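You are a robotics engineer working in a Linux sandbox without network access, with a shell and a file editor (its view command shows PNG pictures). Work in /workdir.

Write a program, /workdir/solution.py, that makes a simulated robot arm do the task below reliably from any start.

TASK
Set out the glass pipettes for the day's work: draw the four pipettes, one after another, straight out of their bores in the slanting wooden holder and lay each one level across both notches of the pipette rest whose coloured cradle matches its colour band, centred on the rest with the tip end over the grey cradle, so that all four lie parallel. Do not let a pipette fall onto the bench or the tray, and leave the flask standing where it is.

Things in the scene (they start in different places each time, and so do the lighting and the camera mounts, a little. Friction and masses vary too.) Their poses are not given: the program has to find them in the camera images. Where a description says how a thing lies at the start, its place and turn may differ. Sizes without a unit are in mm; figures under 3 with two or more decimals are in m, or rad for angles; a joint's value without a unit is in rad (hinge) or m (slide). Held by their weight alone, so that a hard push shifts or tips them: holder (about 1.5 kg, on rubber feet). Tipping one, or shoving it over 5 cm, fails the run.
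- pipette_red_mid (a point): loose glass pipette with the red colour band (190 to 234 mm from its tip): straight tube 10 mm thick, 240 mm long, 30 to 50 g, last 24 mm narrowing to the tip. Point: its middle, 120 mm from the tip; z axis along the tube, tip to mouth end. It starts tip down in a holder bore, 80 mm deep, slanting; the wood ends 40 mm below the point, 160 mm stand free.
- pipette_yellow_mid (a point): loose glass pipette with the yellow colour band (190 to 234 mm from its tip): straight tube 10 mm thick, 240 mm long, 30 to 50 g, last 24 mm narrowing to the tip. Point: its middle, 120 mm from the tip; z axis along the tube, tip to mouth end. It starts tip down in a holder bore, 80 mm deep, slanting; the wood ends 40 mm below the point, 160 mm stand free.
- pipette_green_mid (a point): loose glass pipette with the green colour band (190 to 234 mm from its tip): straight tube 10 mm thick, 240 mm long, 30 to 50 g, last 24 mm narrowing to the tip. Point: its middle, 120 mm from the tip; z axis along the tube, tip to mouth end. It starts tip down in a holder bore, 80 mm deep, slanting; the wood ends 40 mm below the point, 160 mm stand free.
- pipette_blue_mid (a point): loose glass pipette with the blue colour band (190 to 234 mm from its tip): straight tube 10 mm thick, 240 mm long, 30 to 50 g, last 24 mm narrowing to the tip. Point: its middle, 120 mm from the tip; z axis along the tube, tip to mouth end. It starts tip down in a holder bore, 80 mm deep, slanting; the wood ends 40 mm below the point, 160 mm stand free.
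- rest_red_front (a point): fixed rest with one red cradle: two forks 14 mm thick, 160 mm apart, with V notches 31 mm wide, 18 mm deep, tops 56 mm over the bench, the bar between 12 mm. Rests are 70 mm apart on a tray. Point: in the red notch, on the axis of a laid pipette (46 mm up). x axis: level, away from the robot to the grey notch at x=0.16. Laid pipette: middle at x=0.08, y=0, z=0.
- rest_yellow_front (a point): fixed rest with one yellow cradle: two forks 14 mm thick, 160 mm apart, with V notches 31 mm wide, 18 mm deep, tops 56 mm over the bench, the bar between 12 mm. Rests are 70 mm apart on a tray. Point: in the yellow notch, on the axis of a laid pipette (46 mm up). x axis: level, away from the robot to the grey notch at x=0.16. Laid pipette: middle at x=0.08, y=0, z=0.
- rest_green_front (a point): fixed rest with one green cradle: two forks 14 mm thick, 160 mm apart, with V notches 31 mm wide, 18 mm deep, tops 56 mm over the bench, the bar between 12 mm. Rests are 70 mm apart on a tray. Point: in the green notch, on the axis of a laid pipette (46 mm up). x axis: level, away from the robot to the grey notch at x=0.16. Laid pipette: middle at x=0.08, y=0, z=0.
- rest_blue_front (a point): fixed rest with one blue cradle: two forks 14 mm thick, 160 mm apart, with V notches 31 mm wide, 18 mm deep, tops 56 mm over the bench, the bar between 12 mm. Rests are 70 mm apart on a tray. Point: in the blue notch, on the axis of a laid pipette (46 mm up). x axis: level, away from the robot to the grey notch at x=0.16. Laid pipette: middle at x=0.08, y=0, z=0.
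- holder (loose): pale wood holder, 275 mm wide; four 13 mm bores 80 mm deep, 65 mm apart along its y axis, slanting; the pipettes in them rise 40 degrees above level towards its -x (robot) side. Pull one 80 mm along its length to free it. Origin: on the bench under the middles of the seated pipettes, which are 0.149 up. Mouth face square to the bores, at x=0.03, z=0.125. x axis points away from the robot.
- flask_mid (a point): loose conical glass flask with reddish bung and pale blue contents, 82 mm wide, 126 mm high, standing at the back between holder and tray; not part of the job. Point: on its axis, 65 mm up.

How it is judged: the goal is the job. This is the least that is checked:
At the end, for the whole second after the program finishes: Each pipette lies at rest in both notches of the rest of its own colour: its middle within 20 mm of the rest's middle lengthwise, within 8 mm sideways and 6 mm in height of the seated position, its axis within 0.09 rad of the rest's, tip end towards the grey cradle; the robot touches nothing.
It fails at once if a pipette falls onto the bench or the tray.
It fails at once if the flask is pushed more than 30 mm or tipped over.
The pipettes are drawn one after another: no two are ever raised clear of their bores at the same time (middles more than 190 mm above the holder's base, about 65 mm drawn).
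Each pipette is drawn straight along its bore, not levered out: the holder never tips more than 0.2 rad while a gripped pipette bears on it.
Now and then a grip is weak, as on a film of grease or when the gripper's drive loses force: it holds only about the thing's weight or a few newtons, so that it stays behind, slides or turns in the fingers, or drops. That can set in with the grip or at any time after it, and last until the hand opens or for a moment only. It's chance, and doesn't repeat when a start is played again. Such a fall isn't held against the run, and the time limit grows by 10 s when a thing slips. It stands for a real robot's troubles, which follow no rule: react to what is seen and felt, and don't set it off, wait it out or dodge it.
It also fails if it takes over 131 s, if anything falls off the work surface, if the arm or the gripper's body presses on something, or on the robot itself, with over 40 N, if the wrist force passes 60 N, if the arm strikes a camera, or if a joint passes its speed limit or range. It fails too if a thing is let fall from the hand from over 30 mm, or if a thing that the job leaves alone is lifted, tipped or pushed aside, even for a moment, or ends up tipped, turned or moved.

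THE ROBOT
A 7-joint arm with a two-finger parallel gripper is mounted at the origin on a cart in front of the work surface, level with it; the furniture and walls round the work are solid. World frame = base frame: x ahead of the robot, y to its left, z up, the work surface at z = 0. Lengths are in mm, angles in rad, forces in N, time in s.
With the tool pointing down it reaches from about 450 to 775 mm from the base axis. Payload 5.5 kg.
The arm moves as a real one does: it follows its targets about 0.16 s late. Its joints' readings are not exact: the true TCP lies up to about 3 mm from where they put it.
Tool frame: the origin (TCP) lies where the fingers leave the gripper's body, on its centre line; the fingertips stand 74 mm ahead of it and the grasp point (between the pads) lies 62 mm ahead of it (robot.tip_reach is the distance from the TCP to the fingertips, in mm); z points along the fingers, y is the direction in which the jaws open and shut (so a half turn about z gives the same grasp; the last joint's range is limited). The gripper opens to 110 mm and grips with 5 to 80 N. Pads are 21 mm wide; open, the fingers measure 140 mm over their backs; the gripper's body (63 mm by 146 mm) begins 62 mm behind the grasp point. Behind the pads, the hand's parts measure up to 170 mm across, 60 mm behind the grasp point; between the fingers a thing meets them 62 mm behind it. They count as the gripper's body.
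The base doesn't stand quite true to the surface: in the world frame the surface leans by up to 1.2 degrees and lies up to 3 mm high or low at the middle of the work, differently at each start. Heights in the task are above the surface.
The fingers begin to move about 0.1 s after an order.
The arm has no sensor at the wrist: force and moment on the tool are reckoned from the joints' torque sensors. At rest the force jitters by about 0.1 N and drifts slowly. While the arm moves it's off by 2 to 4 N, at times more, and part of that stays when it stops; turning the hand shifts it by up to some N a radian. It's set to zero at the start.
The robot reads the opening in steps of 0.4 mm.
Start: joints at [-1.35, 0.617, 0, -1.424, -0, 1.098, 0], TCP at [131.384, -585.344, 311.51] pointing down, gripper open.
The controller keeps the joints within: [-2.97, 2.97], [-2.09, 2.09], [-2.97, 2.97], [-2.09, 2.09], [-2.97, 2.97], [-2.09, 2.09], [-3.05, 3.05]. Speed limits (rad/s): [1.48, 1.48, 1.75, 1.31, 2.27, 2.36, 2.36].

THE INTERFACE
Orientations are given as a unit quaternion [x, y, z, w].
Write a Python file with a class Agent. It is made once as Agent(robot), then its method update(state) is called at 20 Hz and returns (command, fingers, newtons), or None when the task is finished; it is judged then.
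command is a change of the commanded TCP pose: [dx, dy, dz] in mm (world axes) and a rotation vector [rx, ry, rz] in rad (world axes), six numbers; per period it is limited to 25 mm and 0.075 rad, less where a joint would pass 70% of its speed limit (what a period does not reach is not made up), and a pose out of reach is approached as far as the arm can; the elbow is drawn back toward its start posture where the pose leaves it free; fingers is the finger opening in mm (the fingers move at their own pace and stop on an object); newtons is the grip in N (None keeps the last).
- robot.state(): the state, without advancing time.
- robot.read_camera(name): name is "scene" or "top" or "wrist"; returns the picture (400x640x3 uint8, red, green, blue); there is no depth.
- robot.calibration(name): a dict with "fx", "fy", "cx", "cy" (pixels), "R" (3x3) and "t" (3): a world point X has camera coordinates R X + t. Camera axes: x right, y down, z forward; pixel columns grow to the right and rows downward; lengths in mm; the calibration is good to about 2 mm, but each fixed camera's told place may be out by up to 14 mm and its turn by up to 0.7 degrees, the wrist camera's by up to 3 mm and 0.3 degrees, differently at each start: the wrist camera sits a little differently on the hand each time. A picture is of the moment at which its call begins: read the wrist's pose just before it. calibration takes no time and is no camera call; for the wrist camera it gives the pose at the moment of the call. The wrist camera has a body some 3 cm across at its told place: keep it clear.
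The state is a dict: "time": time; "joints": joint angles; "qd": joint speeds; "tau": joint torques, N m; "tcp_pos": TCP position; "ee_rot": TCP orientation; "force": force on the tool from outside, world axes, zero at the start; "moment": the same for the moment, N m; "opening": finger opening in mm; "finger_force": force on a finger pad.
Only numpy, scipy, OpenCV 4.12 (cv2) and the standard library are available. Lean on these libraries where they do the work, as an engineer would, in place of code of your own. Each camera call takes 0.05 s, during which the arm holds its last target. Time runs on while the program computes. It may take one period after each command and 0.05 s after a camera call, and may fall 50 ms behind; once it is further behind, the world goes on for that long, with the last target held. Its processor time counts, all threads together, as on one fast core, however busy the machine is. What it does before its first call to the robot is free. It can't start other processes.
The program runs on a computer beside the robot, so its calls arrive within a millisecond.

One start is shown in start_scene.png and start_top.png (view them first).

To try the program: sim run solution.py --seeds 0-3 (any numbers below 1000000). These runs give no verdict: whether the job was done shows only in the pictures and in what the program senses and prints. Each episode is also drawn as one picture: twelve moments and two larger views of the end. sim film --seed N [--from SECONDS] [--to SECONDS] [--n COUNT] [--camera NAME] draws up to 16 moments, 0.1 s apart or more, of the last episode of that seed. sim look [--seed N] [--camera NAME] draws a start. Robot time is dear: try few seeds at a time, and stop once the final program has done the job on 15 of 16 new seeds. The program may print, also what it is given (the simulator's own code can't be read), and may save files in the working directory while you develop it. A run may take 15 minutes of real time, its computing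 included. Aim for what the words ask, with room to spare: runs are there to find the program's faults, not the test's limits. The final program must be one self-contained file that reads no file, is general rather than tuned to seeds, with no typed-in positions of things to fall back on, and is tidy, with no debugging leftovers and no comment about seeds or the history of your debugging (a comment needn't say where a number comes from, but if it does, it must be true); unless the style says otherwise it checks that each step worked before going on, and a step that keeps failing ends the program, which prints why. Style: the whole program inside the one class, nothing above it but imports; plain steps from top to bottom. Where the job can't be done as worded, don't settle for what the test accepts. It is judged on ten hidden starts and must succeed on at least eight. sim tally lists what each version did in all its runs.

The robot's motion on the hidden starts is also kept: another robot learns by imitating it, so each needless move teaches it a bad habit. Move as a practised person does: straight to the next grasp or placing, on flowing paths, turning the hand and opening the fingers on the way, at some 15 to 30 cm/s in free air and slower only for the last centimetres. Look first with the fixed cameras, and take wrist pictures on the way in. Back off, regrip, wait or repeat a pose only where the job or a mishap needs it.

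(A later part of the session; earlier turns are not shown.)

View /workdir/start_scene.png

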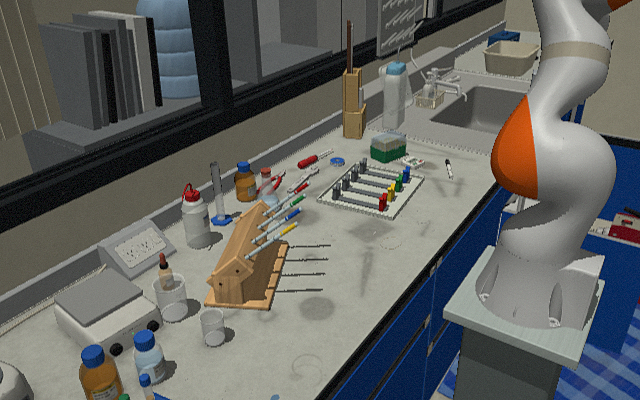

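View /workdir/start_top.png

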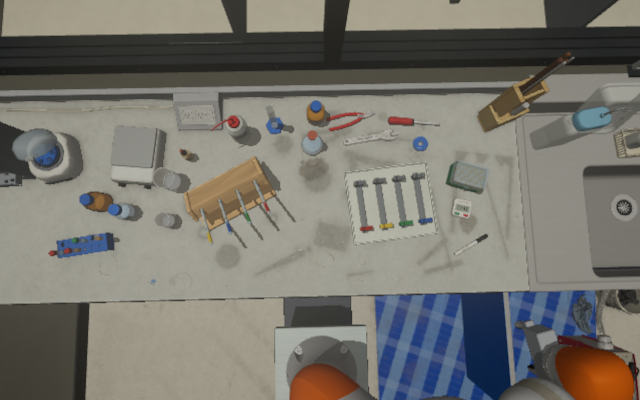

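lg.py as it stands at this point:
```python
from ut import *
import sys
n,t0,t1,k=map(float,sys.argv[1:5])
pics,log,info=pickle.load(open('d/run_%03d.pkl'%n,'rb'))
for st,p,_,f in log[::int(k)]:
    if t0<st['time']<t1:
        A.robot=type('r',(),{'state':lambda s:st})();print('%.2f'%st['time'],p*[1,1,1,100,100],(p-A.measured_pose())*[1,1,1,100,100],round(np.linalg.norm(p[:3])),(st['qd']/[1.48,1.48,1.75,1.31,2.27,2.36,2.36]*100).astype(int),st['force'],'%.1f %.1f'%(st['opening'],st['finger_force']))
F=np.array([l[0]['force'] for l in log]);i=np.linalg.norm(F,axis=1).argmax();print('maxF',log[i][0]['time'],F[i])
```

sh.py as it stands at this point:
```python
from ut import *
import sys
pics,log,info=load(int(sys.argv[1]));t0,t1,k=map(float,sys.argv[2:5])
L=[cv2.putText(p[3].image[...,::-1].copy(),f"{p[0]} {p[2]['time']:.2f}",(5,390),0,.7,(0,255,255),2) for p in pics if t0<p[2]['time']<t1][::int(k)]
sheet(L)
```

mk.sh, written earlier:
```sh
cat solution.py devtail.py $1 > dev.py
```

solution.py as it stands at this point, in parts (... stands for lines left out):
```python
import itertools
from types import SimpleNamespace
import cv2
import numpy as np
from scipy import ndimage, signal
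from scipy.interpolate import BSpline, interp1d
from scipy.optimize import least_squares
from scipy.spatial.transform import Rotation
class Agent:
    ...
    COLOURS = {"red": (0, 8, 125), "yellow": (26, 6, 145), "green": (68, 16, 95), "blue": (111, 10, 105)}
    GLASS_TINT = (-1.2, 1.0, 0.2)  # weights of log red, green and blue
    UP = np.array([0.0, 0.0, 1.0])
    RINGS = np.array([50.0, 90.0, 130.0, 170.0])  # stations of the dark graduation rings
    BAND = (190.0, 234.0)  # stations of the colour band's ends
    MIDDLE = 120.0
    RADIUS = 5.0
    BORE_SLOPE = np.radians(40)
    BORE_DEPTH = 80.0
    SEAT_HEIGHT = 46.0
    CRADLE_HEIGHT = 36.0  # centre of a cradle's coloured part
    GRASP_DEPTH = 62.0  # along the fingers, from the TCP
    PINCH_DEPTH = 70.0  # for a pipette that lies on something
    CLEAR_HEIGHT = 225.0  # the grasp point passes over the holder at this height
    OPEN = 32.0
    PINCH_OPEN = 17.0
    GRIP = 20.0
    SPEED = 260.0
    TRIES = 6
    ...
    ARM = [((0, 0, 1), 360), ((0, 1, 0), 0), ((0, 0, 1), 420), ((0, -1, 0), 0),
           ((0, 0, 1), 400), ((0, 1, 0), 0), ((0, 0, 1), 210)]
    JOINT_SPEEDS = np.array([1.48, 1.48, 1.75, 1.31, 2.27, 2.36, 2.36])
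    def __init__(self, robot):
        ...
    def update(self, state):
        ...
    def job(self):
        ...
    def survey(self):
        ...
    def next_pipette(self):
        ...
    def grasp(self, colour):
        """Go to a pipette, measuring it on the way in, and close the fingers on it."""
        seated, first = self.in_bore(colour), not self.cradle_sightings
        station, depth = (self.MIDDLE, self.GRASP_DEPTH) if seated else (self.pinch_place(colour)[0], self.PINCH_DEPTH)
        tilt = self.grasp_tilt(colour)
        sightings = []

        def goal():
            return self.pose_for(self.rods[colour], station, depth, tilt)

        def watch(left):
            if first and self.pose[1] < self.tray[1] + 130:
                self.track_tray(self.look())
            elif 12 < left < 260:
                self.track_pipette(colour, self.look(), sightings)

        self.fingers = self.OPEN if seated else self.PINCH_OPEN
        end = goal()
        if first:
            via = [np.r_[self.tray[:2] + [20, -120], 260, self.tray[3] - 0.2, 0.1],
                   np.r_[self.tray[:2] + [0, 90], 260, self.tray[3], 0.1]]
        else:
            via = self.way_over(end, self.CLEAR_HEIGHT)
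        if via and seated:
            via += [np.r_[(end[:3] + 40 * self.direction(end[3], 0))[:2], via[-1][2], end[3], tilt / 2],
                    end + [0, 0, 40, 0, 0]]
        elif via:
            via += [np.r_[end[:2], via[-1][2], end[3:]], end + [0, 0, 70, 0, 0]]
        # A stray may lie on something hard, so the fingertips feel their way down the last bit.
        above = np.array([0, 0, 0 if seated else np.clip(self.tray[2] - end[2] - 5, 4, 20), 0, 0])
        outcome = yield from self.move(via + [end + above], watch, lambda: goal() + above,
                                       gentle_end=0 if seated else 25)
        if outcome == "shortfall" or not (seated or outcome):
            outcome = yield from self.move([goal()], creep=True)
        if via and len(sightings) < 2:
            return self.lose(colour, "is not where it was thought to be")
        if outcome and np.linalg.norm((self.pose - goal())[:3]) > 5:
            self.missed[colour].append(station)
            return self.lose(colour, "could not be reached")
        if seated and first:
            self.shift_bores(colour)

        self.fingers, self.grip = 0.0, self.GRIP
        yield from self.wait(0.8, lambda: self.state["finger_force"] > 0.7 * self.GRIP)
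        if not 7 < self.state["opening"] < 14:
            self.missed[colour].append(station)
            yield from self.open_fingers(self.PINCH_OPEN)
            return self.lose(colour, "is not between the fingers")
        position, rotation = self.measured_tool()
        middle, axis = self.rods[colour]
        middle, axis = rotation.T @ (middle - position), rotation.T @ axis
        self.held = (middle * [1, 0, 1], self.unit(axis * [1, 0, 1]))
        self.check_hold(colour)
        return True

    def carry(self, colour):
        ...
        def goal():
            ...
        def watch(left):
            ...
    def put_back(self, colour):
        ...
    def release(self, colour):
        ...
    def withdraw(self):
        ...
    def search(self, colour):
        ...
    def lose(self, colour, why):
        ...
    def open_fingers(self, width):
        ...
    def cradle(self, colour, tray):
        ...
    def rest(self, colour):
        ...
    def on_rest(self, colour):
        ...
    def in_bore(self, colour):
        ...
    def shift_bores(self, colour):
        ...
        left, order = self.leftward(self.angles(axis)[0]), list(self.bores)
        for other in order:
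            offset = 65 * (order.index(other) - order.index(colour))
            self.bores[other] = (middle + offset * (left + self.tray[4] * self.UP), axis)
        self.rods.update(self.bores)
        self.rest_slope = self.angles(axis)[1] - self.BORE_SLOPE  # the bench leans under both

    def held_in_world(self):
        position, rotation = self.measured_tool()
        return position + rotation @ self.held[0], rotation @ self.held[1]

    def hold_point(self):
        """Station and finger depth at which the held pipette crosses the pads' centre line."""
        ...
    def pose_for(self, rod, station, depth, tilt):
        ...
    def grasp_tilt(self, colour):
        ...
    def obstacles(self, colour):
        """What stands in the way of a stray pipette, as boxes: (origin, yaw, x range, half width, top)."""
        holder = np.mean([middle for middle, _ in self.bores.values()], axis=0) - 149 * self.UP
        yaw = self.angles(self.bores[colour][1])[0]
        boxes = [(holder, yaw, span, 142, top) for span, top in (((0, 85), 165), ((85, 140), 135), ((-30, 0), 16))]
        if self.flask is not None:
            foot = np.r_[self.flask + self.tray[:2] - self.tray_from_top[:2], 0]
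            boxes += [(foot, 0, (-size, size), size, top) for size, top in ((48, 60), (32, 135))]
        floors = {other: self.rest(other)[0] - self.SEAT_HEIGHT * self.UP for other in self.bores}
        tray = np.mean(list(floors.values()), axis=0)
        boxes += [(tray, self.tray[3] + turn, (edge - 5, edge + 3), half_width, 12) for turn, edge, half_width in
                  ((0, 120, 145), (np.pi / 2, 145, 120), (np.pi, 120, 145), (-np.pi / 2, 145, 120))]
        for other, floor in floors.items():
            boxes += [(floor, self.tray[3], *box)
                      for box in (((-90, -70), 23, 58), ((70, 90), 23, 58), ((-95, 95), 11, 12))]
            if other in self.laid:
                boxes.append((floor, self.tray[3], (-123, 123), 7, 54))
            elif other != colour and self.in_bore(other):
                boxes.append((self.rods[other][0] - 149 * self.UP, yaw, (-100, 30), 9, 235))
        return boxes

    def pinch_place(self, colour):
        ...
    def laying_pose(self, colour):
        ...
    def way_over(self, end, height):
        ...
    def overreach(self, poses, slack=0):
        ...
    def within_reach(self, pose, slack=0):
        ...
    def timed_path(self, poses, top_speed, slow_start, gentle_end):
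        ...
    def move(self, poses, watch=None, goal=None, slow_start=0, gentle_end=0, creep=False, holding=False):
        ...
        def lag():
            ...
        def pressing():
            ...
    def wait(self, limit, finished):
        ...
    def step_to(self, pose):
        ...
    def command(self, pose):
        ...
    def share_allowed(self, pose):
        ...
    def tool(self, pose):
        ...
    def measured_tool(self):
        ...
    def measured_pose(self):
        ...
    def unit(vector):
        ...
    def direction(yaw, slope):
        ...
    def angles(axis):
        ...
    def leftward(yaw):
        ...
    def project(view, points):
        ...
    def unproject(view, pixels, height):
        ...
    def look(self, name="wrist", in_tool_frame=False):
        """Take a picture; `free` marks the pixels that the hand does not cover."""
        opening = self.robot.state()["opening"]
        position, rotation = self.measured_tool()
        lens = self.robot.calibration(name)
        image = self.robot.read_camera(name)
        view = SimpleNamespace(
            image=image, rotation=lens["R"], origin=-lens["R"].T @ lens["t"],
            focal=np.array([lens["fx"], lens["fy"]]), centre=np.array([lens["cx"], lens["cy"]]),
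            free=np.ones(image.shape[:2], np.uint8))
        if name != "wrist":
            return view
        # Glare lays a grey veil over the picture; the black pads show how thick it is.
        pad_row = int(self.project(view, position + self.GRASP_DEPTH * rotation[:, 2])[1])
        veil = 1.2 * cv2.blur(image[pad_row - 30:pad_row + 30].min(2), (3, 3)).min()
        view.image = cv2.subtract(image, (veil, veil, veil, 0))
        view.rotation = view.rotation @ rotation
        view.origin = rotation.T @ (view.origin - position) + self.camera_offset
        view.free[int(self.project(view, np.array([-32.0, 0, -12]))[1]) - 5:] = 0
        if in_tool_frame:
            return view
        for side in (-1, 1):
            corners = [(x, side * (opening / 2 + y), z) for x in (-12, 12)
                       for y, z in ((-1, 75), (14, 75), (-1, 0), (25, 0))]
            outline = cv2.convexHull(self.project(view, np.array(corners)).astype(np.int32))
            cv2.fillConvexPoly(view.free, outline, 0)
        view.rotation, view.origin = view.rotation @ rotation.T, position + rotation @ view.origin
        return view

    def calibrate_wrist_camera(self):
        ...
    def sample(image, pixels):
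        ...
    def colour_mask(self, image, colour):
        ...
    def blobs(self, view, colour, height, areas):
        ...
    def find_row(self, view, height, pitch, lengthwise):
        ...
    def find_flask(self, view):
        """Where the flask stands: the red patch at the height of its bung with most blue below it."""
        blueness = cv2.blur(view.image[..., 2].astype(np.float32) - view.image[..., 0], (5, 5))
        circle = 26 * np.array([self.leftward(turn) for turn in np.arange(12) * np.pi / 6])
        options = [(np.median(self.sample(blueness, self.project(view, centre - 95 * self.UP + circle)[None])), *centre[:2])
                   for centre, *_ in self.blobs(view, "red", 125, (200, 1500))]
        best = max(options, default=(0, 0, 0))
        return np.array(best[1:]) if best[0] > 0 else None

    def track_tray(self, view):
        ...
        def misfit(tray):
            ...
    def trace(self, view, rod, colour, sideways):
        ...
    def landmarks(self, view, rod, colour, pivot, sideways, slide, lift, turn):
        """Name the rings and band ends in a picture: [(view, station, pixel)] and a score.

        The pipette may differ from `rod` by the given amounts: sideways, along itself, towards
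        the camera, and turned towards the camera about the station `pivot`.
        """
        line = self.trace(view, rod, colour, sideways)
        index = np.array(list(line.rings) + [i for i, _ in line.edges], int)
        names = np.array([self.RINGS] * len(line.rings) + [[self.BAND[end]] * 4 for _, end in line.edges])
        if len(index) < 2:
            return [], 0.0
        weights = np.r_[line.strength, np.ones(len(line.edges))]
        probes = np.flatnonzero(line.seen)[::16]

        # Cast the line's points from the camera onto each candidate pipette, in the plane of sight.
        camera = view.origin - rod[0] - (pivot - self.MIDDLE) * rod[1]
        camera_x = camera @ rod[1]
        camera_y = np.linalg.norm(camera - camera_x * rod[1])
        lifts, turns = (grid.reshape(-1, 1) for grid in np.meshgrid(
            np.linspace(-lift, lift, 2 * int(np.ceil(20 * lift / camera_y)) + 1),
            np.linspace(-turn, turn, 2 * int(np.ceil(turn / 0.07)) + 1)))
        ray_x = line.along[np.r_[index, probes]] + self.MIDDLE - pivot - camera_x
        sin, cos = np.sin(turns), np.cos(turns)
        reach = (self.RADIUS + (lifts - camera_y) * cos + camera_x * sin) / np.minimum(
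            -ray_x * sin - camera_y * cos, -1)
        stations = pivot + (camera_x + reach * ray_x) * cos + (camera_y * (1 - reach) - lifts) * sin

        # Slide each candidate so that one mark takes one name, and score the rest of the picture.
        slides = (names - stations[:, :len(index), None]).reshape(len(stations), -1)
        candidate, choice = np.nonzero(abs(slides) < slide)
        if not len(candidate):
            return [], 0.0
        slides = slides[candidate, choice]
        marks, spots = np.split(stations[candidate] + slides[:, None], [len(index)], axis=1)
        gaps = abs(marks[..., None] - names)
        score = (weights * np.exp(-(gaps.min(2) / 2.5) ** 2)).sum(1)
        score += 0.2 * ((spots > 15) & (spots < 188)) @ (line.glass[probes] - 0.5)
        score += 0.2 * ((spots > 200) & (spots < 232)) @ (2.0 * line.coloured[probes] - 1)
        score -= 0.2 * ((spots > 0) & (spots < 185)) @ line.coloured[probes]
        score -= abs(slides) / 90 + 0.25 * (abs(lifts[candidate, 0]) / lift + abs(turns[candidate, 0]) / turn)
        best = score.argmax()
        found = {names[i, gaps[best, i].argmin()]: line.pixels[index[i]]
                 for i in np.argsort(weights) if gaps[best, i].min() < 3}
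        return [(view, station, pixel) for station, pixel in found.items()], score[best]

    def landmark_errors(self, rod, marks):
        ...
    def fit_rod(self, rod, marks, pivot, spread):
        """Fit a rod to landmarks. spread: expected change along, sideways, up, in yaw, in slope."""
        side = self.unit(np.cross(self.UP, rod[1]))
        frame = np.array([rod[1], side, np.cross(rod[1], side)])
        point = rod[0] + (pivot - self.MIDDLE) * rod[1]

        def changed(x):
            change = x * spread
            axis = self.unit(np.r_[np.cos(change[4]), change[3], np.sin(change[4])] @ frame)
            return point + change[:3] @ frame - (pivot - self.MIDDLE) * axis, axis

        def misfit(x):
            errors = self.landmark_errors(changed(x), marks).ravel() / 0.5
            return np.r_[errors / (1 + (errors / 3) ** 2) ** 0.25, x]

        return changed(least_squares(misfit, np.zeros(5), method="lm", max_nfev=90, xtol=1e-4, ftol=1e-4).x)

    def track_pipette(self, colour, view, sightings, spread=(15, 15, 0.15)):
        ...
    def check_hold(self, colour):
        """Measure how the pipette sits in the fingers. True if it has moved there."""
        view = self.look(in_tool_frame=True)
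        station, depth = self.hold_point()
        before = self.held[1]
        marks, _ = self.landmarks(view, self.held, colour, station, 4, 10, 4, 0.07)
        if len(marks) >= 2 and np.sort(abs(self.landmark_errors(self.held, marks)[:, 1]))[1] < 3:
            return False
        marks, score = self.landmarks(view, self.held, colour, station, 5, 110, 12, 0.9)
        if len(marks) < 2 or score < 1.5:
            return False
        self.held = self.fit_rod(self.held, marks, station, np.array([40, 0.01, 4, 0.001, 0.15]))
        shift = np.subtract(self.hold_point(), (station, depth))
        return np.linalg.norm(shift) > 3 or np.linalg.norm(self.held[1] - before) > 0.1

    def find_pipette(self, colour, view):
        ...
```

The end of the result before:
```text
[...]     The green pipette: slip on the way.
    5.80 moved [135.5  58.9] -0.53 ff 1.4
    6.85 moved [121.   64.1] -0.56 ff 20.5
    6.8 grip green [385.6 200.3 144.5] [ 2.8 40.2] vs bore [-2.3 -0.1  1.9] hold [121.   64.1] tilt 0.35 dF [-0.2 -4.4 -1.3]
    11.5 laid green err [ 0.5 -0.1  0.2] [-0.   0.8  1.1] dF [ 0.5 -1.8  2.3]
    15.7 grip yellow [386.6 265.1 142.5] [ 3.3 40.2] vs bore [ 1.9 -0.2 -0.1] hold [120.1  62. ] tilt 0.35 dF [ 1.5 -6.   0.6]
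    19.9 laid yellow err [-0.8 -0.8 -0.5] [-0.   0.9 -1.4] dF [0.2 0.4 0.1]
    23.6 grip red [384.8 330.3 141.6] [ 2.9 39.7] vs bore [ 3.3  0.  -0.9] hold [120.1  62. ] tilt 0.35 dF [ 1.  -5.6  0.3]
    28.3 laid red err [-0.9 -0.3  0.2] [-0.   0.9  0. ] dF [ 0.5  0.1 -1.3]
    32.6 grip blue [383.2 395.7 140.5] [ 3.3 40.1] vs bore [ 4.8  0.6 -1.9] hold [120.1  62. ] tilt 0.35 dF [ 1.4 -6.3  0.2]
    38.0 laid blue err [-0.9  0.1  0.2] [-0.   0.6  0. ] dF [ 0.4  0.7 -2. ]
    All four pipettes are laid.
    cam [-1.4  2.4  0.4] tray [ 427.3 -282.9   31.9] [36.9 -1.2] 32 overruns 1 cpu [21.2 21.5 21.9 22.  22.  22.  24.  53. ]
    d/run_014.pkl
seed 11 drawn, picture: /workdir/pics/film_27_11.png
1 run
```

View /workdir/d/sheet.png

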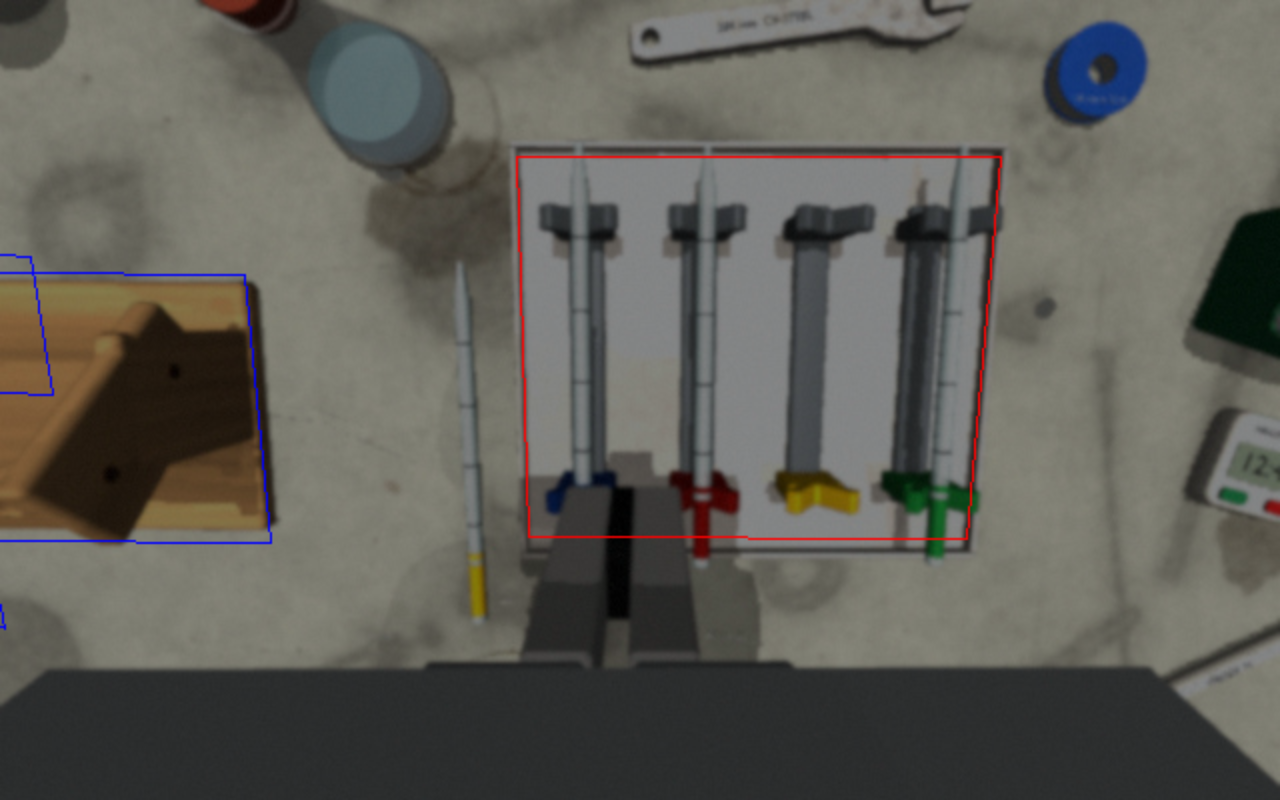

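```bash
cd /workdir; python3 lg.py 14 4.8 7.4 1; python3 lg.py 14 15.3 16.6 1; python3 sh.py 14 4 7.3 1
```

View /workdir/d/sheet.png

```text
4.85 [387.8 200.5 143.6   4.9  34.9] [  0.8  -0.2 -10.5  -0.    0.3] 460 [ 5  9 -7  1  1 -4 -2] [5.3 1.6 0.6] 32.0 0.0
4.90 [387.9 200.4 142.5   4.9  34.9] [ 0.5 -0.2 -8.4 -0.   0.2] 459 [ 5  7 -6  0  1 -3 -2] [ 4.9  2.2 -0. ] 32.0 0.0
4.95 [387.9 200.4 142.5   4.9  34.9] [ 0.3 -0.1 -5.8 -0.   0.1] 459 [ 5  5 -6  0  1 -3 -2] [ 4.9  1.4 -0.9] 32.0 0.0
5.00 [387.9 200.4 142.5   4.9  34.9] [ 0.2 -0.1 -3.6  0.   0. ] 459 [ 5  4 -6  0  1 -2 -2] [ 4.4  0.7 -0.3] 32.0 0.0
5.05 [387.9 200.4 142.5   4.9  34.9] [ 0.1 -0.  -2.1  0.   0. ] 459 [ 4  2 -5  0  2 -1 -2] [ 4.8  1.2 -0.3] 32.0 0.0
5.10 [387.9 200.4 142.5   4.9  34.9] [ 0.1 -0.  -1.1  0.  -0. ] 459 [ 4  1 -5  0  2 -1 -2] [3.6 0.7 0.2] 32.0 0.0
5.15 [387.9 200.4 142.5   4.9  34.9] [ 0.1 -0.  -0.6  0.  -0. ] 459 [ 4  0 -5  0  2  0 -2] [3.9 1.  0.3] 32.0 0.0
5.20 [387.9 200.4 142.5   4.9  34.9] [ 0.1 -0.  -0.3 -0.  -0. ] 459 [ 4  0 -4  0  2  0 -2] [4.  0.6 0.6] 32.0 0.0
5.25 [387.9 200.4 142.5   4.9  34.9] [ 0.   0.  -0.2  0.  -0. ] 459 [ 4  0 -4  0  2  0 -1] [4.2 0.6 0.4] 22.8 0.0
5.30 [386.1 200.4 144.    4.9  34.9] [-1.7 -0.1  1.4  0.  -0. ] 458 [ 3  0 -5  0  2  0 -1] [ 5.1 -5.   0.4] 9.7 20.4
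5.40 [383.3 200.2 146.4   4.9  34.9] [-4.5  0.   3.8  0.  -0. ] 457 [ 2  0 -3  0  1  0 -1] [ 4.1 -3.3  0.9] 9.7 19.9
5.45 [379.4 200.  149.7   4.9  34.9] [-8.2 -0.1  6.9  0.  -0. ] 454 [ 2 -2 -3 -2  2  0 -1] [ 5.8 -3.6 -0.9] 9.7 19.9
5.50 [374.6 199.8 153.8   4.9  35. ] [-12.   -0.3  10.2   0.1   0. ] 452 [ 3 -6 -2 -5  2  0  0] [ 5.8 -2.1 -1.9] 9.7 11.2
5.55 [374.6 199.8 153.8   4.9  35. ] [-10.1  -0.3   8.6   0.    0. ] 452 [  3 -10  -2  -9   3   0   0] [ 5.6  0.4 -1.5] 10.4 2.2
5.65 [374.6 199.8 153.8   4.9  35. ] [-4.4 -0.2  3.7  0.   0. ] 452 [  2 -10  -1  -9   2   0   0] [5.3 1.1 0.6] 10.4 1.4
5.70 [374.6 199.8 153.8   4.9  35. ] [-2.5 -0.1  2.1 -0.   0. ] 452 [ 2 -6 -2 -6  2  0  0] [ 5.3 -0.  -0.7] 10.4 1.4
5.75 [374.6 199.8 153.8   4.9  35. ] [-1.4 -0.1  1.1 -0.   0. ] 452 [ 3 -3 -2 -3  2  0 -1] [ 6.3  0.  -0.3] 10.4 1.4
5.80 [374.6 199.8 153.8   4.9  35. ] [-0.8 -0.   0.6 -0.   0. ] 452 [ 3 -2 -3 -1  2  0 -1] [ 6.2 -0.3 -0.5] 10.4 1.4
5.90 [374.6 199.8 153.8   4.9  35. ] [-0.2  0.   0.2  0.   0. ] 452 [ 2  0 -2  0  1  0 -1] [ 6.6 -1.  -0.5] 10.4 1.4
6.00 [374.6 199.8 153.8   4.9  35. ] [-0.1  0.   0.   0.   0. ] 452 [ 1  0 -2  0  1  0  0] [ 6.6 -0.7 -0.3] 10.4 1.4
6.05 [374.6 199.8 153.8   4.9  35. ] [-0.  0.  0.  0.  0.] 452 [ 2  0 -2  0  1  0 -1] [ 6.8 -0.5 -0.4] 10.4 1.4
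6.10 [374.6 199.8 153.8   4.9  35. ] [-0.  0.  0.  0.  0.] 452 [ 2  0 -2  0  1  0 -1] [ 6.4 -0.4 -0.4] 19.3 0.0
6.15 [376.2 199.9 152.5   4.9  35. ] [ 1.5  0.1 -1.3  0.   0. ] 452 [ 2  0 -3  0  1  0 -1] [ 6.5 -0.1 -0.2] 27.8 0.0
6.20 [378.6 200.  150.4   4.9  35. ] [ 3.9  0.2 -3.3 -0.   0. ] 454 [ 3  0 -3  0  1  0 -1] [ 6.1 -0.4 -0.1] 30.5 0.0
6.25 [380.7 200.1 148.7   4.9  35. ] [ 5.8  0.3 -4.9 -0.   0.1] 455 [ 3  1 -3  2  1  0 -1] [ 5.5 -0.2  0.1] 31.7 0.0
6.30 [382.4 200.2 147.2   4.9  35. ] [ 6.7  0.3 -5.7 -0.   0.1] 456 [ 3  4 -4  5  0  0 -1] [ 4.4 -0.2  0.7] 31.7 0.0
6.35 [384.  200.2 145.9   4.9  35.1] [ 6.8  0.3 -5.8 -0.   0.1] 457 [ 2  6 -4  6  0  0 -2] [ 4.4 -0.2  0.3] 32.0 0.0
6.40 [385.3 200.3 144.8   4.9  35.1] [ 6.5  0.3 -5.5 -0.   0.1] 458 [ 2  6 -4  7  0  0 -2] [4.8 0.1 0.8] 32.0 0.0
6.45 [385.6 200.3 144.5   4.9  35.1] [ 5.1  0.2 -4.3  0.   0.1] 458 [ 2  6 -4  7  0  0 -2] [4.1 0.8 1.2] 32.0 0.0
6.50 [385.6 200.3 144.5   4.9  35.1] [ 3.5  0.1 -2.9  0.   0. ] 458 [ 2  6 -4  6  0  0 -2] [4.  1.7 0.1] 32.0 0.0
6.55 [385.6 200.3 144.5   4.9  35.1] [ 2.1  0.1 -1.8  0.   0. ] 458 [ 2  4 -3  4  1  0 -1] [3.6 1.9 0.6] 32.0 0.0
6.60 [385.6 200.3 144.5   4.9  35.1] [ 1.2  0.1 -1.   0.   0. ] 458 [ 2  2 -3  3  1  0 -1] [3.9 1.8 0.6] 32.0 0.0
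6.65 [385.6 200.3 144.5   4.9  35.1] [ 0.7  0.  -0.5  0.   0. ] 458 [ 2  1 -3  1  1  0 -1] [3.1 2.6 0.5] 32.0 0.0
6.70 [385.6 200.3 144.5   4.9  35.1] [ 0.4  0.  -0.3  0.  -0. ] 458 [ 2  0 -3  0  1  0 -1] [ 3.1  2.1 -0.1] 32.0 0.0
6.75 [385.6 200.3 144.5   4.9  35.1] [ 0.2  0.  -0.1  0.  -0. ] 458 [ 2  0 -3  0  1  0 -1] [2.9 2.2 0. ] 32.0 0.0
6.80 [385.6 200.3 144.5   4.9  35.1] [ 0.1  0.  -0.1  0.  -0. ] 458 [ 2  0 -2  0  1  0 -1] [ 2.9  1.9 -0.5] 22.8 0.0
6.85 [383.8 200.2 146.    4.9  35.1] [-1.7 -0.1  1.4  0.  -0. ] 457 [ 2  0 -3  0  1  0 -1] [ 3.5 -2.5 -0.6] 9.7 20.5
6.95 [381.  200.1 148.4   4.9  35.1] [-4.5 -0.   3.9  0.  -0. ] 455 [ 1  0 -2  0  1  0  0] [ 3.4 -0.9 -0.3] 9.7 20.0
7.00 [377.1 199.9 151.7   4.9  35.1] [-8.2 -0.2  6.9  0.   0. ] 453 [ 1 -2 -1 -2  1  0  0] [ 5.2 -0.7 -1.7] 9.7 19.9
7.05 [372.4 199.7 155.7   4.9  35.1] [-11.9  -0.3  10.2   0.1   0. ] 450 [ 2 -5 -1 -5  1  0  0] [ 5.3 -0.1 -1.7] 9.7 19.9
7.10 [365.7 199.3 161.3   4.9  35.2] [-16.8  -0.6  14.2   0.1   0.1] 447 [ 2 -9 -1 -9  2  0  0] [ 5.7 -1.3 -2.4] 9.7 19.9
7.20 [359.1 199.  167.    4.9  35.3] [-17.7  -0.7  15.    0.    0.2] 443 [  2 -10   0 -10   2   0   0] [ 4.2 -0.6 -1.4] 9.7 19.9
7.25 [352.5 198.7 172.5   4.9  35.4] [-21.3  -0.9  18.    0.    0.3] 440 [  2 -14   0 -14   2   1   0] [ 7.6 -0.4 -2.6] 9.7 19.9
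7.30 [347.6 198.4 176.7   4.9  35.5] [-22.1  -1.   18.6   0.    0.3] 437 [  2 -19   0 -18   3   2   1] [ 6.4 -0.8 -1.5] 9.7 19.9
7.35 [342.6 198.2 180.9   4.9  35.6] [-21.8  -1.   18.4   0.    0.4] 435 [  3 -22   0 -20   3   2   1] [ 7.3 -1.  -2.8] 9.7 19.9
maxF 7.85 [ 6.9  4.3 -5.4]
15.35 [386.5 265.2 142.4   5.8  35.1] [ 0.2 -0.1 -2.8 -0.1  0. ] 490 [ 1  3 -1  0  0 -2  0] [4.5 1.6 0.4] 32.0 0.0
15.40 [386.5 265.2 142.4   5.8  35.1] [ 0.2 -0.  -1.6 -0.   0. ] 490 [ 1  2 -1  0  0 -1  0] [4.4 1.2 1.2] 32.0 0.0
15.45 [386.5 265.2 142.4   5.8  35.1] [ 0.1 -0.  -0.9 -0.  -0. ] 490 [ 1  1 -1  0  0  0  0] [4.1 1.1 1.1] 32.0 0.0
15.50 [386.5 265.2 142.4   5.8  35.1] [ 0.1 -0.  -0.5 -0.  -0. ] 490 [ 1  0 -1  0  0  0  0] [3.7 1.6 0.9] 32.0 0.0
15.55 [386.5 265.2 142.4   5.8  35.1] [ 0.   0.  -0.2 -0.  -0. ] 490 [ 1  0 -1  0  0  0  0] [4.  1.6 1. ] 32.0 0.0
15.60 [386.5 265.2 142.4   5.8  35.1] [ 0.   0.  -0.1 -0.  -0. ] 490 [ 1  0 -1  0  0  0  0] [4.2 1.7 0.8] 22.8 0.0
15.65 [384.8 265.1 143.9   5.8  35.1] [-1.7 -0.1  1.4  0.  -0. ] 489 [ 0  0 -1  0  0  0  0] [ 5.9 -4.4  1. ] 9.7 20.3
15.75 [382.  265.  146.3   5.8  35.1] [-4.5 -0.   3.9  0.  -0. ] 487 [0 0 0 0 0 0 0] [ 5.  -1.9  1.5] 9.7 19.9
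15.80 [378.1 264.8 149.6   5.8  35.1] [-8.2 -0.2  7.   0.  -0. ] 485 [ 1 -2  0 -2  0  0  0] [ 6.5 -1.5 -0.1] 9.7 19.9
15.85 [373.3 264.6 153.6   5.8  35.1] [-12.   -0.3  10.2   0.1  -0. ] 483 [ 1 -5  0 -5  1  0  0] [ 6.4 -1.9 -1. ] 9.7 19.9
15.90 [366.6 264.2 159.2   5.8  35.1] [-16.8  -0.6  14.3   0.1  -0. ] 479 [ 2 -9  0 -9  1  0  0] [ 6.4 -2.1 -1.8] 9.7 19.9
16.00 [360.  263.9 164.9   5.8  35.1] [-17.7  -0.7  15.    0.   -0. ] 476 [  2 -10   0 -10   1   0   1] [ 5.6 -0.6 -1.8] 9.7 19.9
16.05 [353.4 263.6 170.4   5.8  35.1] [-21.3  -0.9  18.    0.   -0. ] 473 [  2 -14   0 -14   1   0   1] [ 6.5 -0.6 -2.8] 9.7 19.9
16.10 [348.5 263.3 174.6   5.8  35.1] [-22.1  -0.9  18.7   0.1  -0. ] 470 [  3 -19   1 -18   2   0   2] [ 8.4 -0.3 -4. ] 9.7 19.8
16.15 [343.5 263.1 178.8   5.8  35.1] [-21.9  -1.   18.4   0.   -0. ] 468 [  4 -22   1 -21   2   1   2] [ 6.5 -1.  -1.1] 9.7 19.8
16.20 [336.9 262.8 184.4   5.8  35.1] [-23.   -1.1  19.3   0.   -0. ] 465 [  4 -22   1 -20   2   1   3] [ 5.  -0.4 -1.1] 9.7 19.8
16.30 [330.2 262.5 190.    5.8  35.1] [-19.7  -1.   16.5   0.   -0. ] 463 [  3 -15   0 -14   1   1   2] [ 5.6  0.8 -1. ] 9.7 19.8
16.35 [323.7 262.1 195.6   5.8  35.1] [-22.4  -1.1  18.8   0.    0. ] 460 [  3 -16   0 -15   2   1   2] [ 7.6 -0.3 -1.7] 9.7 19.8
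16.40 [318.2 261.9 200.2   5.8  35.1] [-23.2  -1.2  19.5   0.   -0. ] 458 [  4 -20   1 -18   2   2   3] [ 6.5  2.2 -3. ] 9.3 19.8
16.45 [311.8 261.6 205.6   5.8  35.1] [-24.1  -1.3  20.3   0.   -0. ] 456 [  5 -22   1 -19   3   2   3] [ 5.7  1.7 -2.9] 9.3 19.8
16.50 [303.2 259.3 214.8   5.8  34.8] [-27.   -3.3  24.5  -0.   -0.3] 453 [  5 -23   1 -19   3   2   3] [ 5.6  0.6 -0.9] 9.3 19.8
maxF 7.85 [ 6.9  4.3 -5.4]
```

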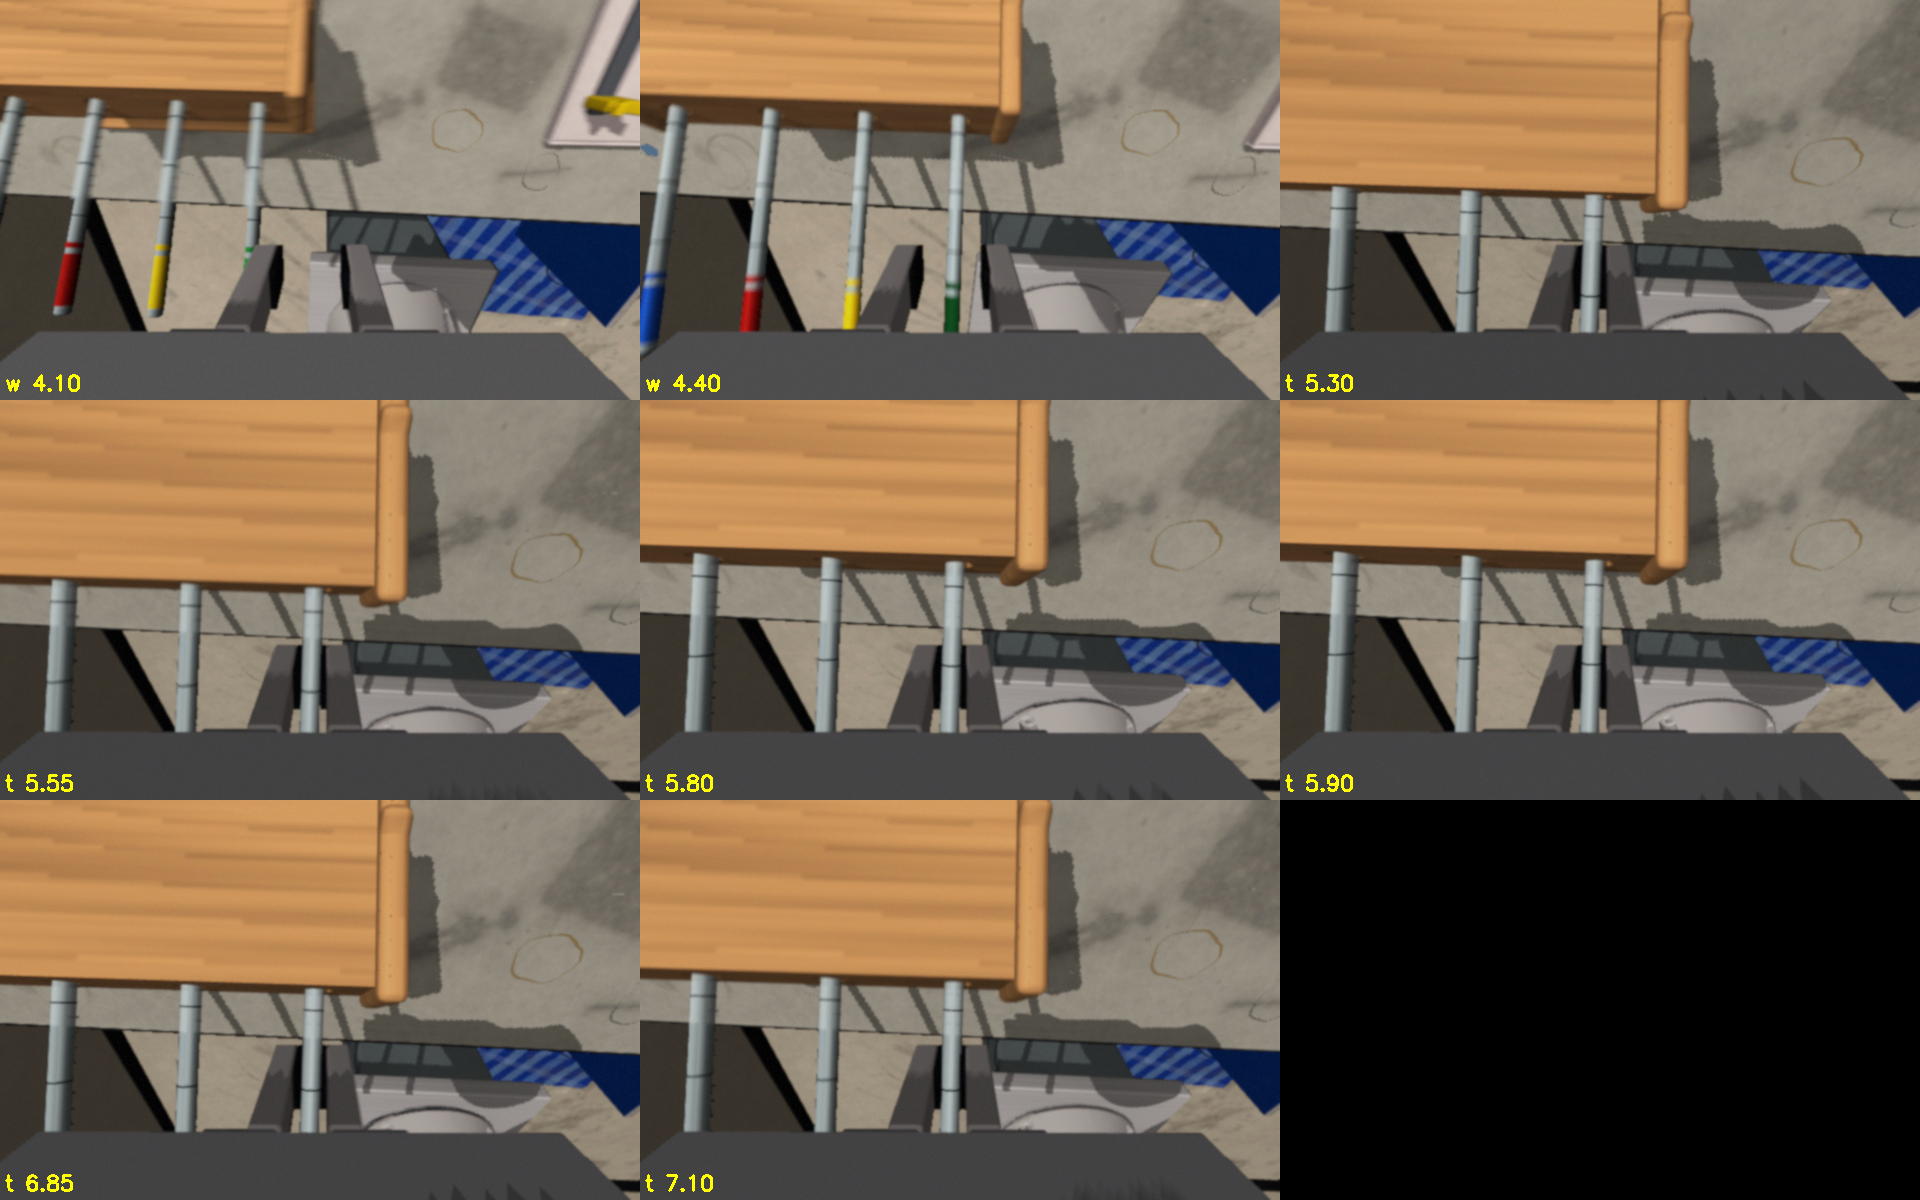

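```bash
cd /workdir; python3 - <<'E'
s=open('solution.py').read()
def rep(a,b):
    global s
    assert s.count(a)==1,(s.count(a),a)
    s=s.replace(a,b)
rep("elif 12 < left < 260:","elif 0 < left < 260:")
rep('''            free=np.ones(image.shape[:2], np.uint8))''','''            free=np.ones(image.shape[:2], np.uint8), blur=0.5)''')
rep('''        view.rotation, view.origin = view.rotation @ rotation.T, position + rotation @ view.origin
''','''        view.rotation, view.origin = view.rotation @ rotation.T, position + rotation @ view.origin
        view.blur += 0.06 * np.linalg.norm(self.tool(self.pose)[0] - position)  # the lag grows with speed
''')
rep('''"""Take a picture; `free` marks the pixels that the hand does not cover."""''','''"""Take a picture. `free` marks what the hand does not cover; `blur` is its error in pixels."""''')
rep('''            errors = self.landmark_errors(changed(x), marks).ravel() / 0.5
''','''            errors = (self.landmark_errors(changed(x), marks) / blurs).ravel()
''')
rep('''        point = rod[0] + (pivot - self.MIDDLE) * rod[1]

''','''        point = rod[0] + (pivot - self.MIDDLE) * rod[1]
        blurs = np.array([[view.blur] for view, _, _ in marks])

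''')
rep('''        self.held = self.fit_rod(self.held, marks, station, np.array([40, 0.01, 4, 0.001, 0.15]))
''','''        self.set_held(*self.fit_rod(self.held, marks, station, np.array([40, 2, 3, 0.04, 0.1])))
''')
rep('''        middle, axis = rotation.T @ (middle - position), rotation.T @ axis
        self.held = (middle * [1, 0, 1], self.unit(axis * [1, 0, 1]))
''','''        self.set_held(rotation.T @ (middle - position), rotation.T @ axis)
''')
rep('''    def held_in_world''','''    def set_held(self, middle, axis):
        """Note the held pipette's rod in the tool frame; the pads keep it in their middle plane."""
        self.held = (middle * [1, 0, 1], self.unit(axis * [1, 0, 1]))

    def held_in_world''')
rep('''        score += 0.2 * ((spots > 15)''','''        unmarked = (marks > 20) & (marks < 45) | (marks > 175) & (marks < 185)
        score -= 0.5 * unmarked[:, :len(line.rings)] @ line.strength
        score += 0.2 * ((spots > 15)''')
rep("((0, 120, 145), (np.pi / 2, 145, 120), (np.pi, 120, 145), (-np.pi / 2, 145, 120))","((0, 127, 148), (np.pi / 2, 148, 127), (np.pi, 127, 148), (-np.pi / 2, 148, 127))")
rep('''        best = max(options, default=(0, 0, 0))
        return np.array(best[1:]) if best[0] > 0 else None''','''        return np.array(max(options)[1:]) if options else None''')
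open('solution.py','w').write(s)
E
sh mk.sh "inj.py par.py"; sim run dev.py --seeds 9-12
```

```text
seed 9: ran (45.94 s, 0.44 s of it while the program computed)
  peaks (forces smoothed over 0.04 s; joint_speed as a share of its limit): {'wrist_N': 14.76, 'joint_speed': 0.54}
  printed:
    5.3 grip blue [494.8 160.2 148.8] [ 7.5 40.1] vs bore [0. 0. 0.] hold [120.1  62. ] tilt 0.35 dF [-0.6  1.2  0.5]
    9.2 laid blue err [-0.5 -0.4 -0.2] [-0.1  0.4  1.6] dF [ 0.3  0.2 -0.8]
    12.5 grip yellow [485.8 224.3 148.7] [ 7.3 40.2] vs bore [-0.5 -0.4  0.3] hold [120.1  62. ] tilt 0.35 dF [-0.2 -0.5  0.8]
    16.4 laid yellow err [-0.3 -0.4  0.2] [-0.1  0.6  0. ] dF [ 0.3  0.2 -0.4]
    19.7 grip green [476.7 288.7 148.1] [ 7.7 40.2] vs bore [-1.1 -0.4 -0. ] hold [120.1  62. ] tilt 0.35 dF [-0.7 -0.   2.9]
    INJECT green at 21.14 for 0.41
    21.45 moved [171.4  72.7] 0.05 ff 0.0
    The green pipette has left the fingers.
    22.8 found green [387.7 117.5   8.8] [39.4 -1.3]
    27.4 grip green [388.3 115.9  11.4] [39.2 -2.6] vs bore [ -89.5 -173.2 -136.7] hold [120.  70.] tilt 0.09 dF [-0.5 -0.  -0.1]
    INJECT green at 30.13 for 0.44
    30.33 moved [165.4  66.6] -0.07 ff 0.0
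    The green pipette: slip on the way.
    30.58 moved [161.8  65.8] 0.34 ff 0.0
    30.83 moved [158.6  66. ] 0.41 ff 0.0
    The green pipette has left the fingers.
    32.8 found green [ 604.9 -271.8   44.3] [ 9.2 -0.1]
    36.8 grip red [467.5 353.1 147.4] [ 7.8 40.1] vs bore [-1.8 -0.4 -0.3] hold [120.1  62. ] tilt 0.35 dF [ 0.6  0.6 -0.7]
    The red pipette: slip on the way.
    37.27 moved [133.4  64.3] -0.31 ff 1.8
    38.4 grip red [464.9 353.1 147.4] [ 7.5 40.1] vs bore [-4.5 -0.5 -0.4] hold [120.   62.3] tilt 0.35 dF [-0.1 -0.2 -0.3]
    42.9 laid red err [-0.2  0.1 -0.1] [-0.1  0.6  1.5] dF [-0.2  0.6 -0.4]
    All four pipettes are laid.
    cam [1.  2.7 1.9] tray [ 509.2 -182.    34. ] [166.8  -5.4] 31 overruns 3 cpu [ 28.7  30.7  31.4  31.8  66.1  67.7 147.2 248.2]
    d/run_018.pkl
seed 10: ran (53.52 s, 0.47 s of it while the program computed)
  peaks (forces smoothed over 0.04 s; joint_speed as a share of its limit): {'wrist_N': 15.2, 'joint_speed': 0.52}
  printed:
    5.3 grip yellow [483.9 184.5 152.6] [-7.8 40. ] vs bore [0. 0. 0.] hold [120.   62.1] tilt 0.35 dF [-0.7 -0.3  1. ]
    INJECT yellow at 7.08 for 0.44
    7.35 moved [131.8  59.9] -0.74 ff 0.0
    The yellow pipette: slip on the way.
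    The yellow pipette has left the fingers.
    8.8 found yellow [596.2  69.2   2.6] [ 5.1 -2. ]
    11.3 grip blue [492.8 249.  153. ] [-7.9 40.1] vs bore [ 0.   0.1 -0.7] hold [120.   62.3] tilt 0.35 dF [-0.5  0.7 -0.5]
    15.3 laid blue err [-0.3 -0.1 -0.2] [ 0.  -0.1  3.1] dF [ 0.2 -0.2 -1.1]
    19.0 grip red [501.3 313.3 153.2] [-7.7 40. ] vs bore [-0.2 -0.  -1.6] hold [120.   62.3] tilt 0.35 dF [-0.7 -0.5 -0.8]
    22.8 laid red err [-0.2 -0.2 -0.9] [ 0.  -0.1  1.6] dF [ 0.5 -0.   0. ]
    26.2 grip green [510.1 377.8 153.5] [-7.6 40. ] vs bore [-0.3  0.1 -2.4] hold [120.  62.] tilt 0.35 dF [ 1.  -0.5 -0. ]
    INJECT green at 28.48 for 0.42
    The green pipette has left the fingers.
    30.5 found green [568.2  65.4  19.7] [-41.7  -5.9]
    34.5 grip green [568.3  66.   16.7] [-40.1  -4.9] vs bore [  57.9 -311.7 -139.2] hold [80.1 70. ] tilt -0.05 dF [-1.9 -0.6 20.2]
    The green pipette: bump on the way.
    The green pipette: bump on the way.
    The green pipette: bump on the way.
    The green pipette: bump on the way.
    The green pipette: bump on the way.
    The green pipette: bump on the way.
    The green pipette: bump on the way.
    The green pipette: bump on the way.
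    The green pipette: bump on the way.
    The green pipette: bump on the way.
    The green pipette: bump on the way.
    The green pipette: bump on the way.
    Stopped: the green pipette cannot be carried to its rest
    cam [-0.8 -0.3  0. ] tray [ 537.1 -101.5   33.4] [-75.3  17. ] 29 overruns 3 cpu [ 25.7  28.1  30.6  45.5  52.3  70.6 184.8 234.7]
    d/run_015.pkl
seed 11: ran (49.72 s, 0.32 s of it while the program computed)
  peaks (forces smoothed over 0.04 s; joint_speed as a share of its limit): {'wrist_N': 15.72, 'joint_speed': 0.51}
  printed:
    5.3 grip green [388.4 198.9 142.3] [ 1.4 39.9] vs bore [0. 0. 0.] hold [120.2  62.1] tilt 0.35 dF [0.1 0.4 0.8]
    9.9 laid green err [-1.1 -0.3  0.1] [-0.   1.1 -1.4] dF [ 0.4  0.4 -0.2]
    14.0 grip yellow [387.1 263.8 142.6] [ 1.2 39.7] vs bore [ 0.3 -0.1  0.4] hold [120.1  61.9] tilt 0.35 dF [-0.3  1.1 -0. ]
    INJECT yellow at 16.60 for 0.46
    The yellow pipette has left the fingers.
    19.4 found yellow [546.4 123.4   5.8] [-16.3  -4.2]
    24.8 grip yellow [546.1 128.2  -0.8] [-13.2  -1. ] vs bore [ 159.3 -135.7 -143. ] hold [104.9  72. ] tilt -0.04 dF [ 2.2 -0.2 -8. ]
    INJECT yellow at 27.77 for 0.50
    28.5 laid yellow err [ 0.3 -0.4  0.6] [-0.   0.7 -1.2] dF [ 1.2 -1.1  0.6]
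    32.3 grip red [385.6 328.6 142. ] [ 1.3 39.8] vs bore [ 0.3 -0.3 -0.2] hold [120.2  61.9] tilt 0.35 dF [-0.2 -0.1 -0.2]
    36.9 laid red err [-0.8 -0.1 -0.4] [-0.   1.1 -1.4] dF [0.7 0.6 0.2]
    41.2 grip blue [383.9 393.7 141.4] [ 1.3 39.7] vs bore [ 0.2 -0.2 -0.7] hold [120.1  61.8] tilt 0.35 dF [ 0.7 -0.2  0.2]
    46.5 laid blue err [-0.9  0.1  0.2] [-0.   0.6  0. ] dF [-0.5  0.2 -0.7]
    All four pipettes are laid.
    cam [-1.4  2.4  0.4] tray [ 427.3 -283.    31.4] [36.9 -1.2] 32 overruns 2 cpu [ 27.3  27.4  29.4  29.6  31.3  63.8  65.1 197.8]
    d/run_017.pkl
seed 12: ran (42.94 s, 0.34 s of it while the program computed)
  peaks (forces smoothed over 0.04 s; joint_speed as a share of its limit): {'wrist_N': 23.65, 'joint_speed': 0.56}
  printed:
    5.3 grip yellow [534.  188.6 146.4] [-9.9 39.7] vs bore [0. 0. 0.] hold [120.   61.8] tilt 0.45 dF [-0.3 -0.3  0.6]
    8.7 laid yellow err [-0.1 -0.2 -0.2] [ 0.  -0.2  0. ] dF [ 0.2 -0.4 -1. ]
    11.7 grip green [545.4 252.5 145.9] [-9.9 39.6] vs bore [ 0.3 -0.1 -0.2] hold [120.  62.] tilt 0.35 dF [0.6 0.1 1.3]
    15.7 laid green err [-0.5  0.2  0.1] [ 0. -0. -0.] dF [ 1.   0.1 -1.4]
    19.4 grip blue [556.3 316.9 145.4] [-10.   39.6] vs bore [ 0.   0.2 -0.4] hold [119.9  62. ] tilt 0.35 dF [0.7 1.5 0.8]
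    INJECT blue at 21.45 for 0.43
    The blue pipette: slip on the way.
    19.90 moved [132.2  63.4] -0.34 ff 1.6
    20.9 grip blue [554.2 317.1 147.7] [-9.9 39.7] vs bore [-2.1  0.4  1.9] hold [120.4  62. ] tilt 0.35 dF [ 0.3 -1.8 -0.7]
    INJECT blue at 23.60 for 0.45
    23.90 moved [120.1  65.5] 0.46 ff 0.0
    The blue pipette: slip on the way.
    24.20 moved [154.2  57.9] 0.30 ff 0.0
    The blue pipette has left the fingers.
    25.6 found blue [533.1 -97.4  13.1] [10.9 -4.7]
    29.2 grip blue [533.4 -98.1  12.2] [11.4 -3. ] vs bore [ -22.9 -414.8 -133.6] hold [99.8 74.9] tilt -0.04 dF [  4.2   0.5 -16. ]
    31.7 laid blue err [-0.3  0.4  0.9] [ 0.  -0.1  1.4] dF [ 0.   0.2 -0.5]
    35.8 grip red [567.6 380.9 145.2] [-9.9 39.6] vs bore [ 0.2  0.1 -0.4] hold [120.   62.2] tilt 0.35 dF [ 0.6 -0.4  2.1]
    40.0 laid red err [-0.5 -0.3 -0.1] [ 0.  -0.1  1.5] dF [ 0.1  0.4 -0.9]
    All four pipettes are laid.
    cam [2.1 1.2 3.2] tray [ 445.2 -118.2   34.7] [169.   -4.4] 33 overruns 2 cpu [ 26.5  26.8  27.   27.2  28.7  74.4  75.2 260.8]
    d/run_016.pkl
seed 9 drawn, picture: /workdir/pics/film_31_9.png
seed 10 drawn, picture: /workdir/pics/film_31_10.png
seed 11 drawn, picture: /workdir/pics/film_31_11.png
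seed 12 drawn, picture: /workdir/pics/film_31_12.png
4 run
```

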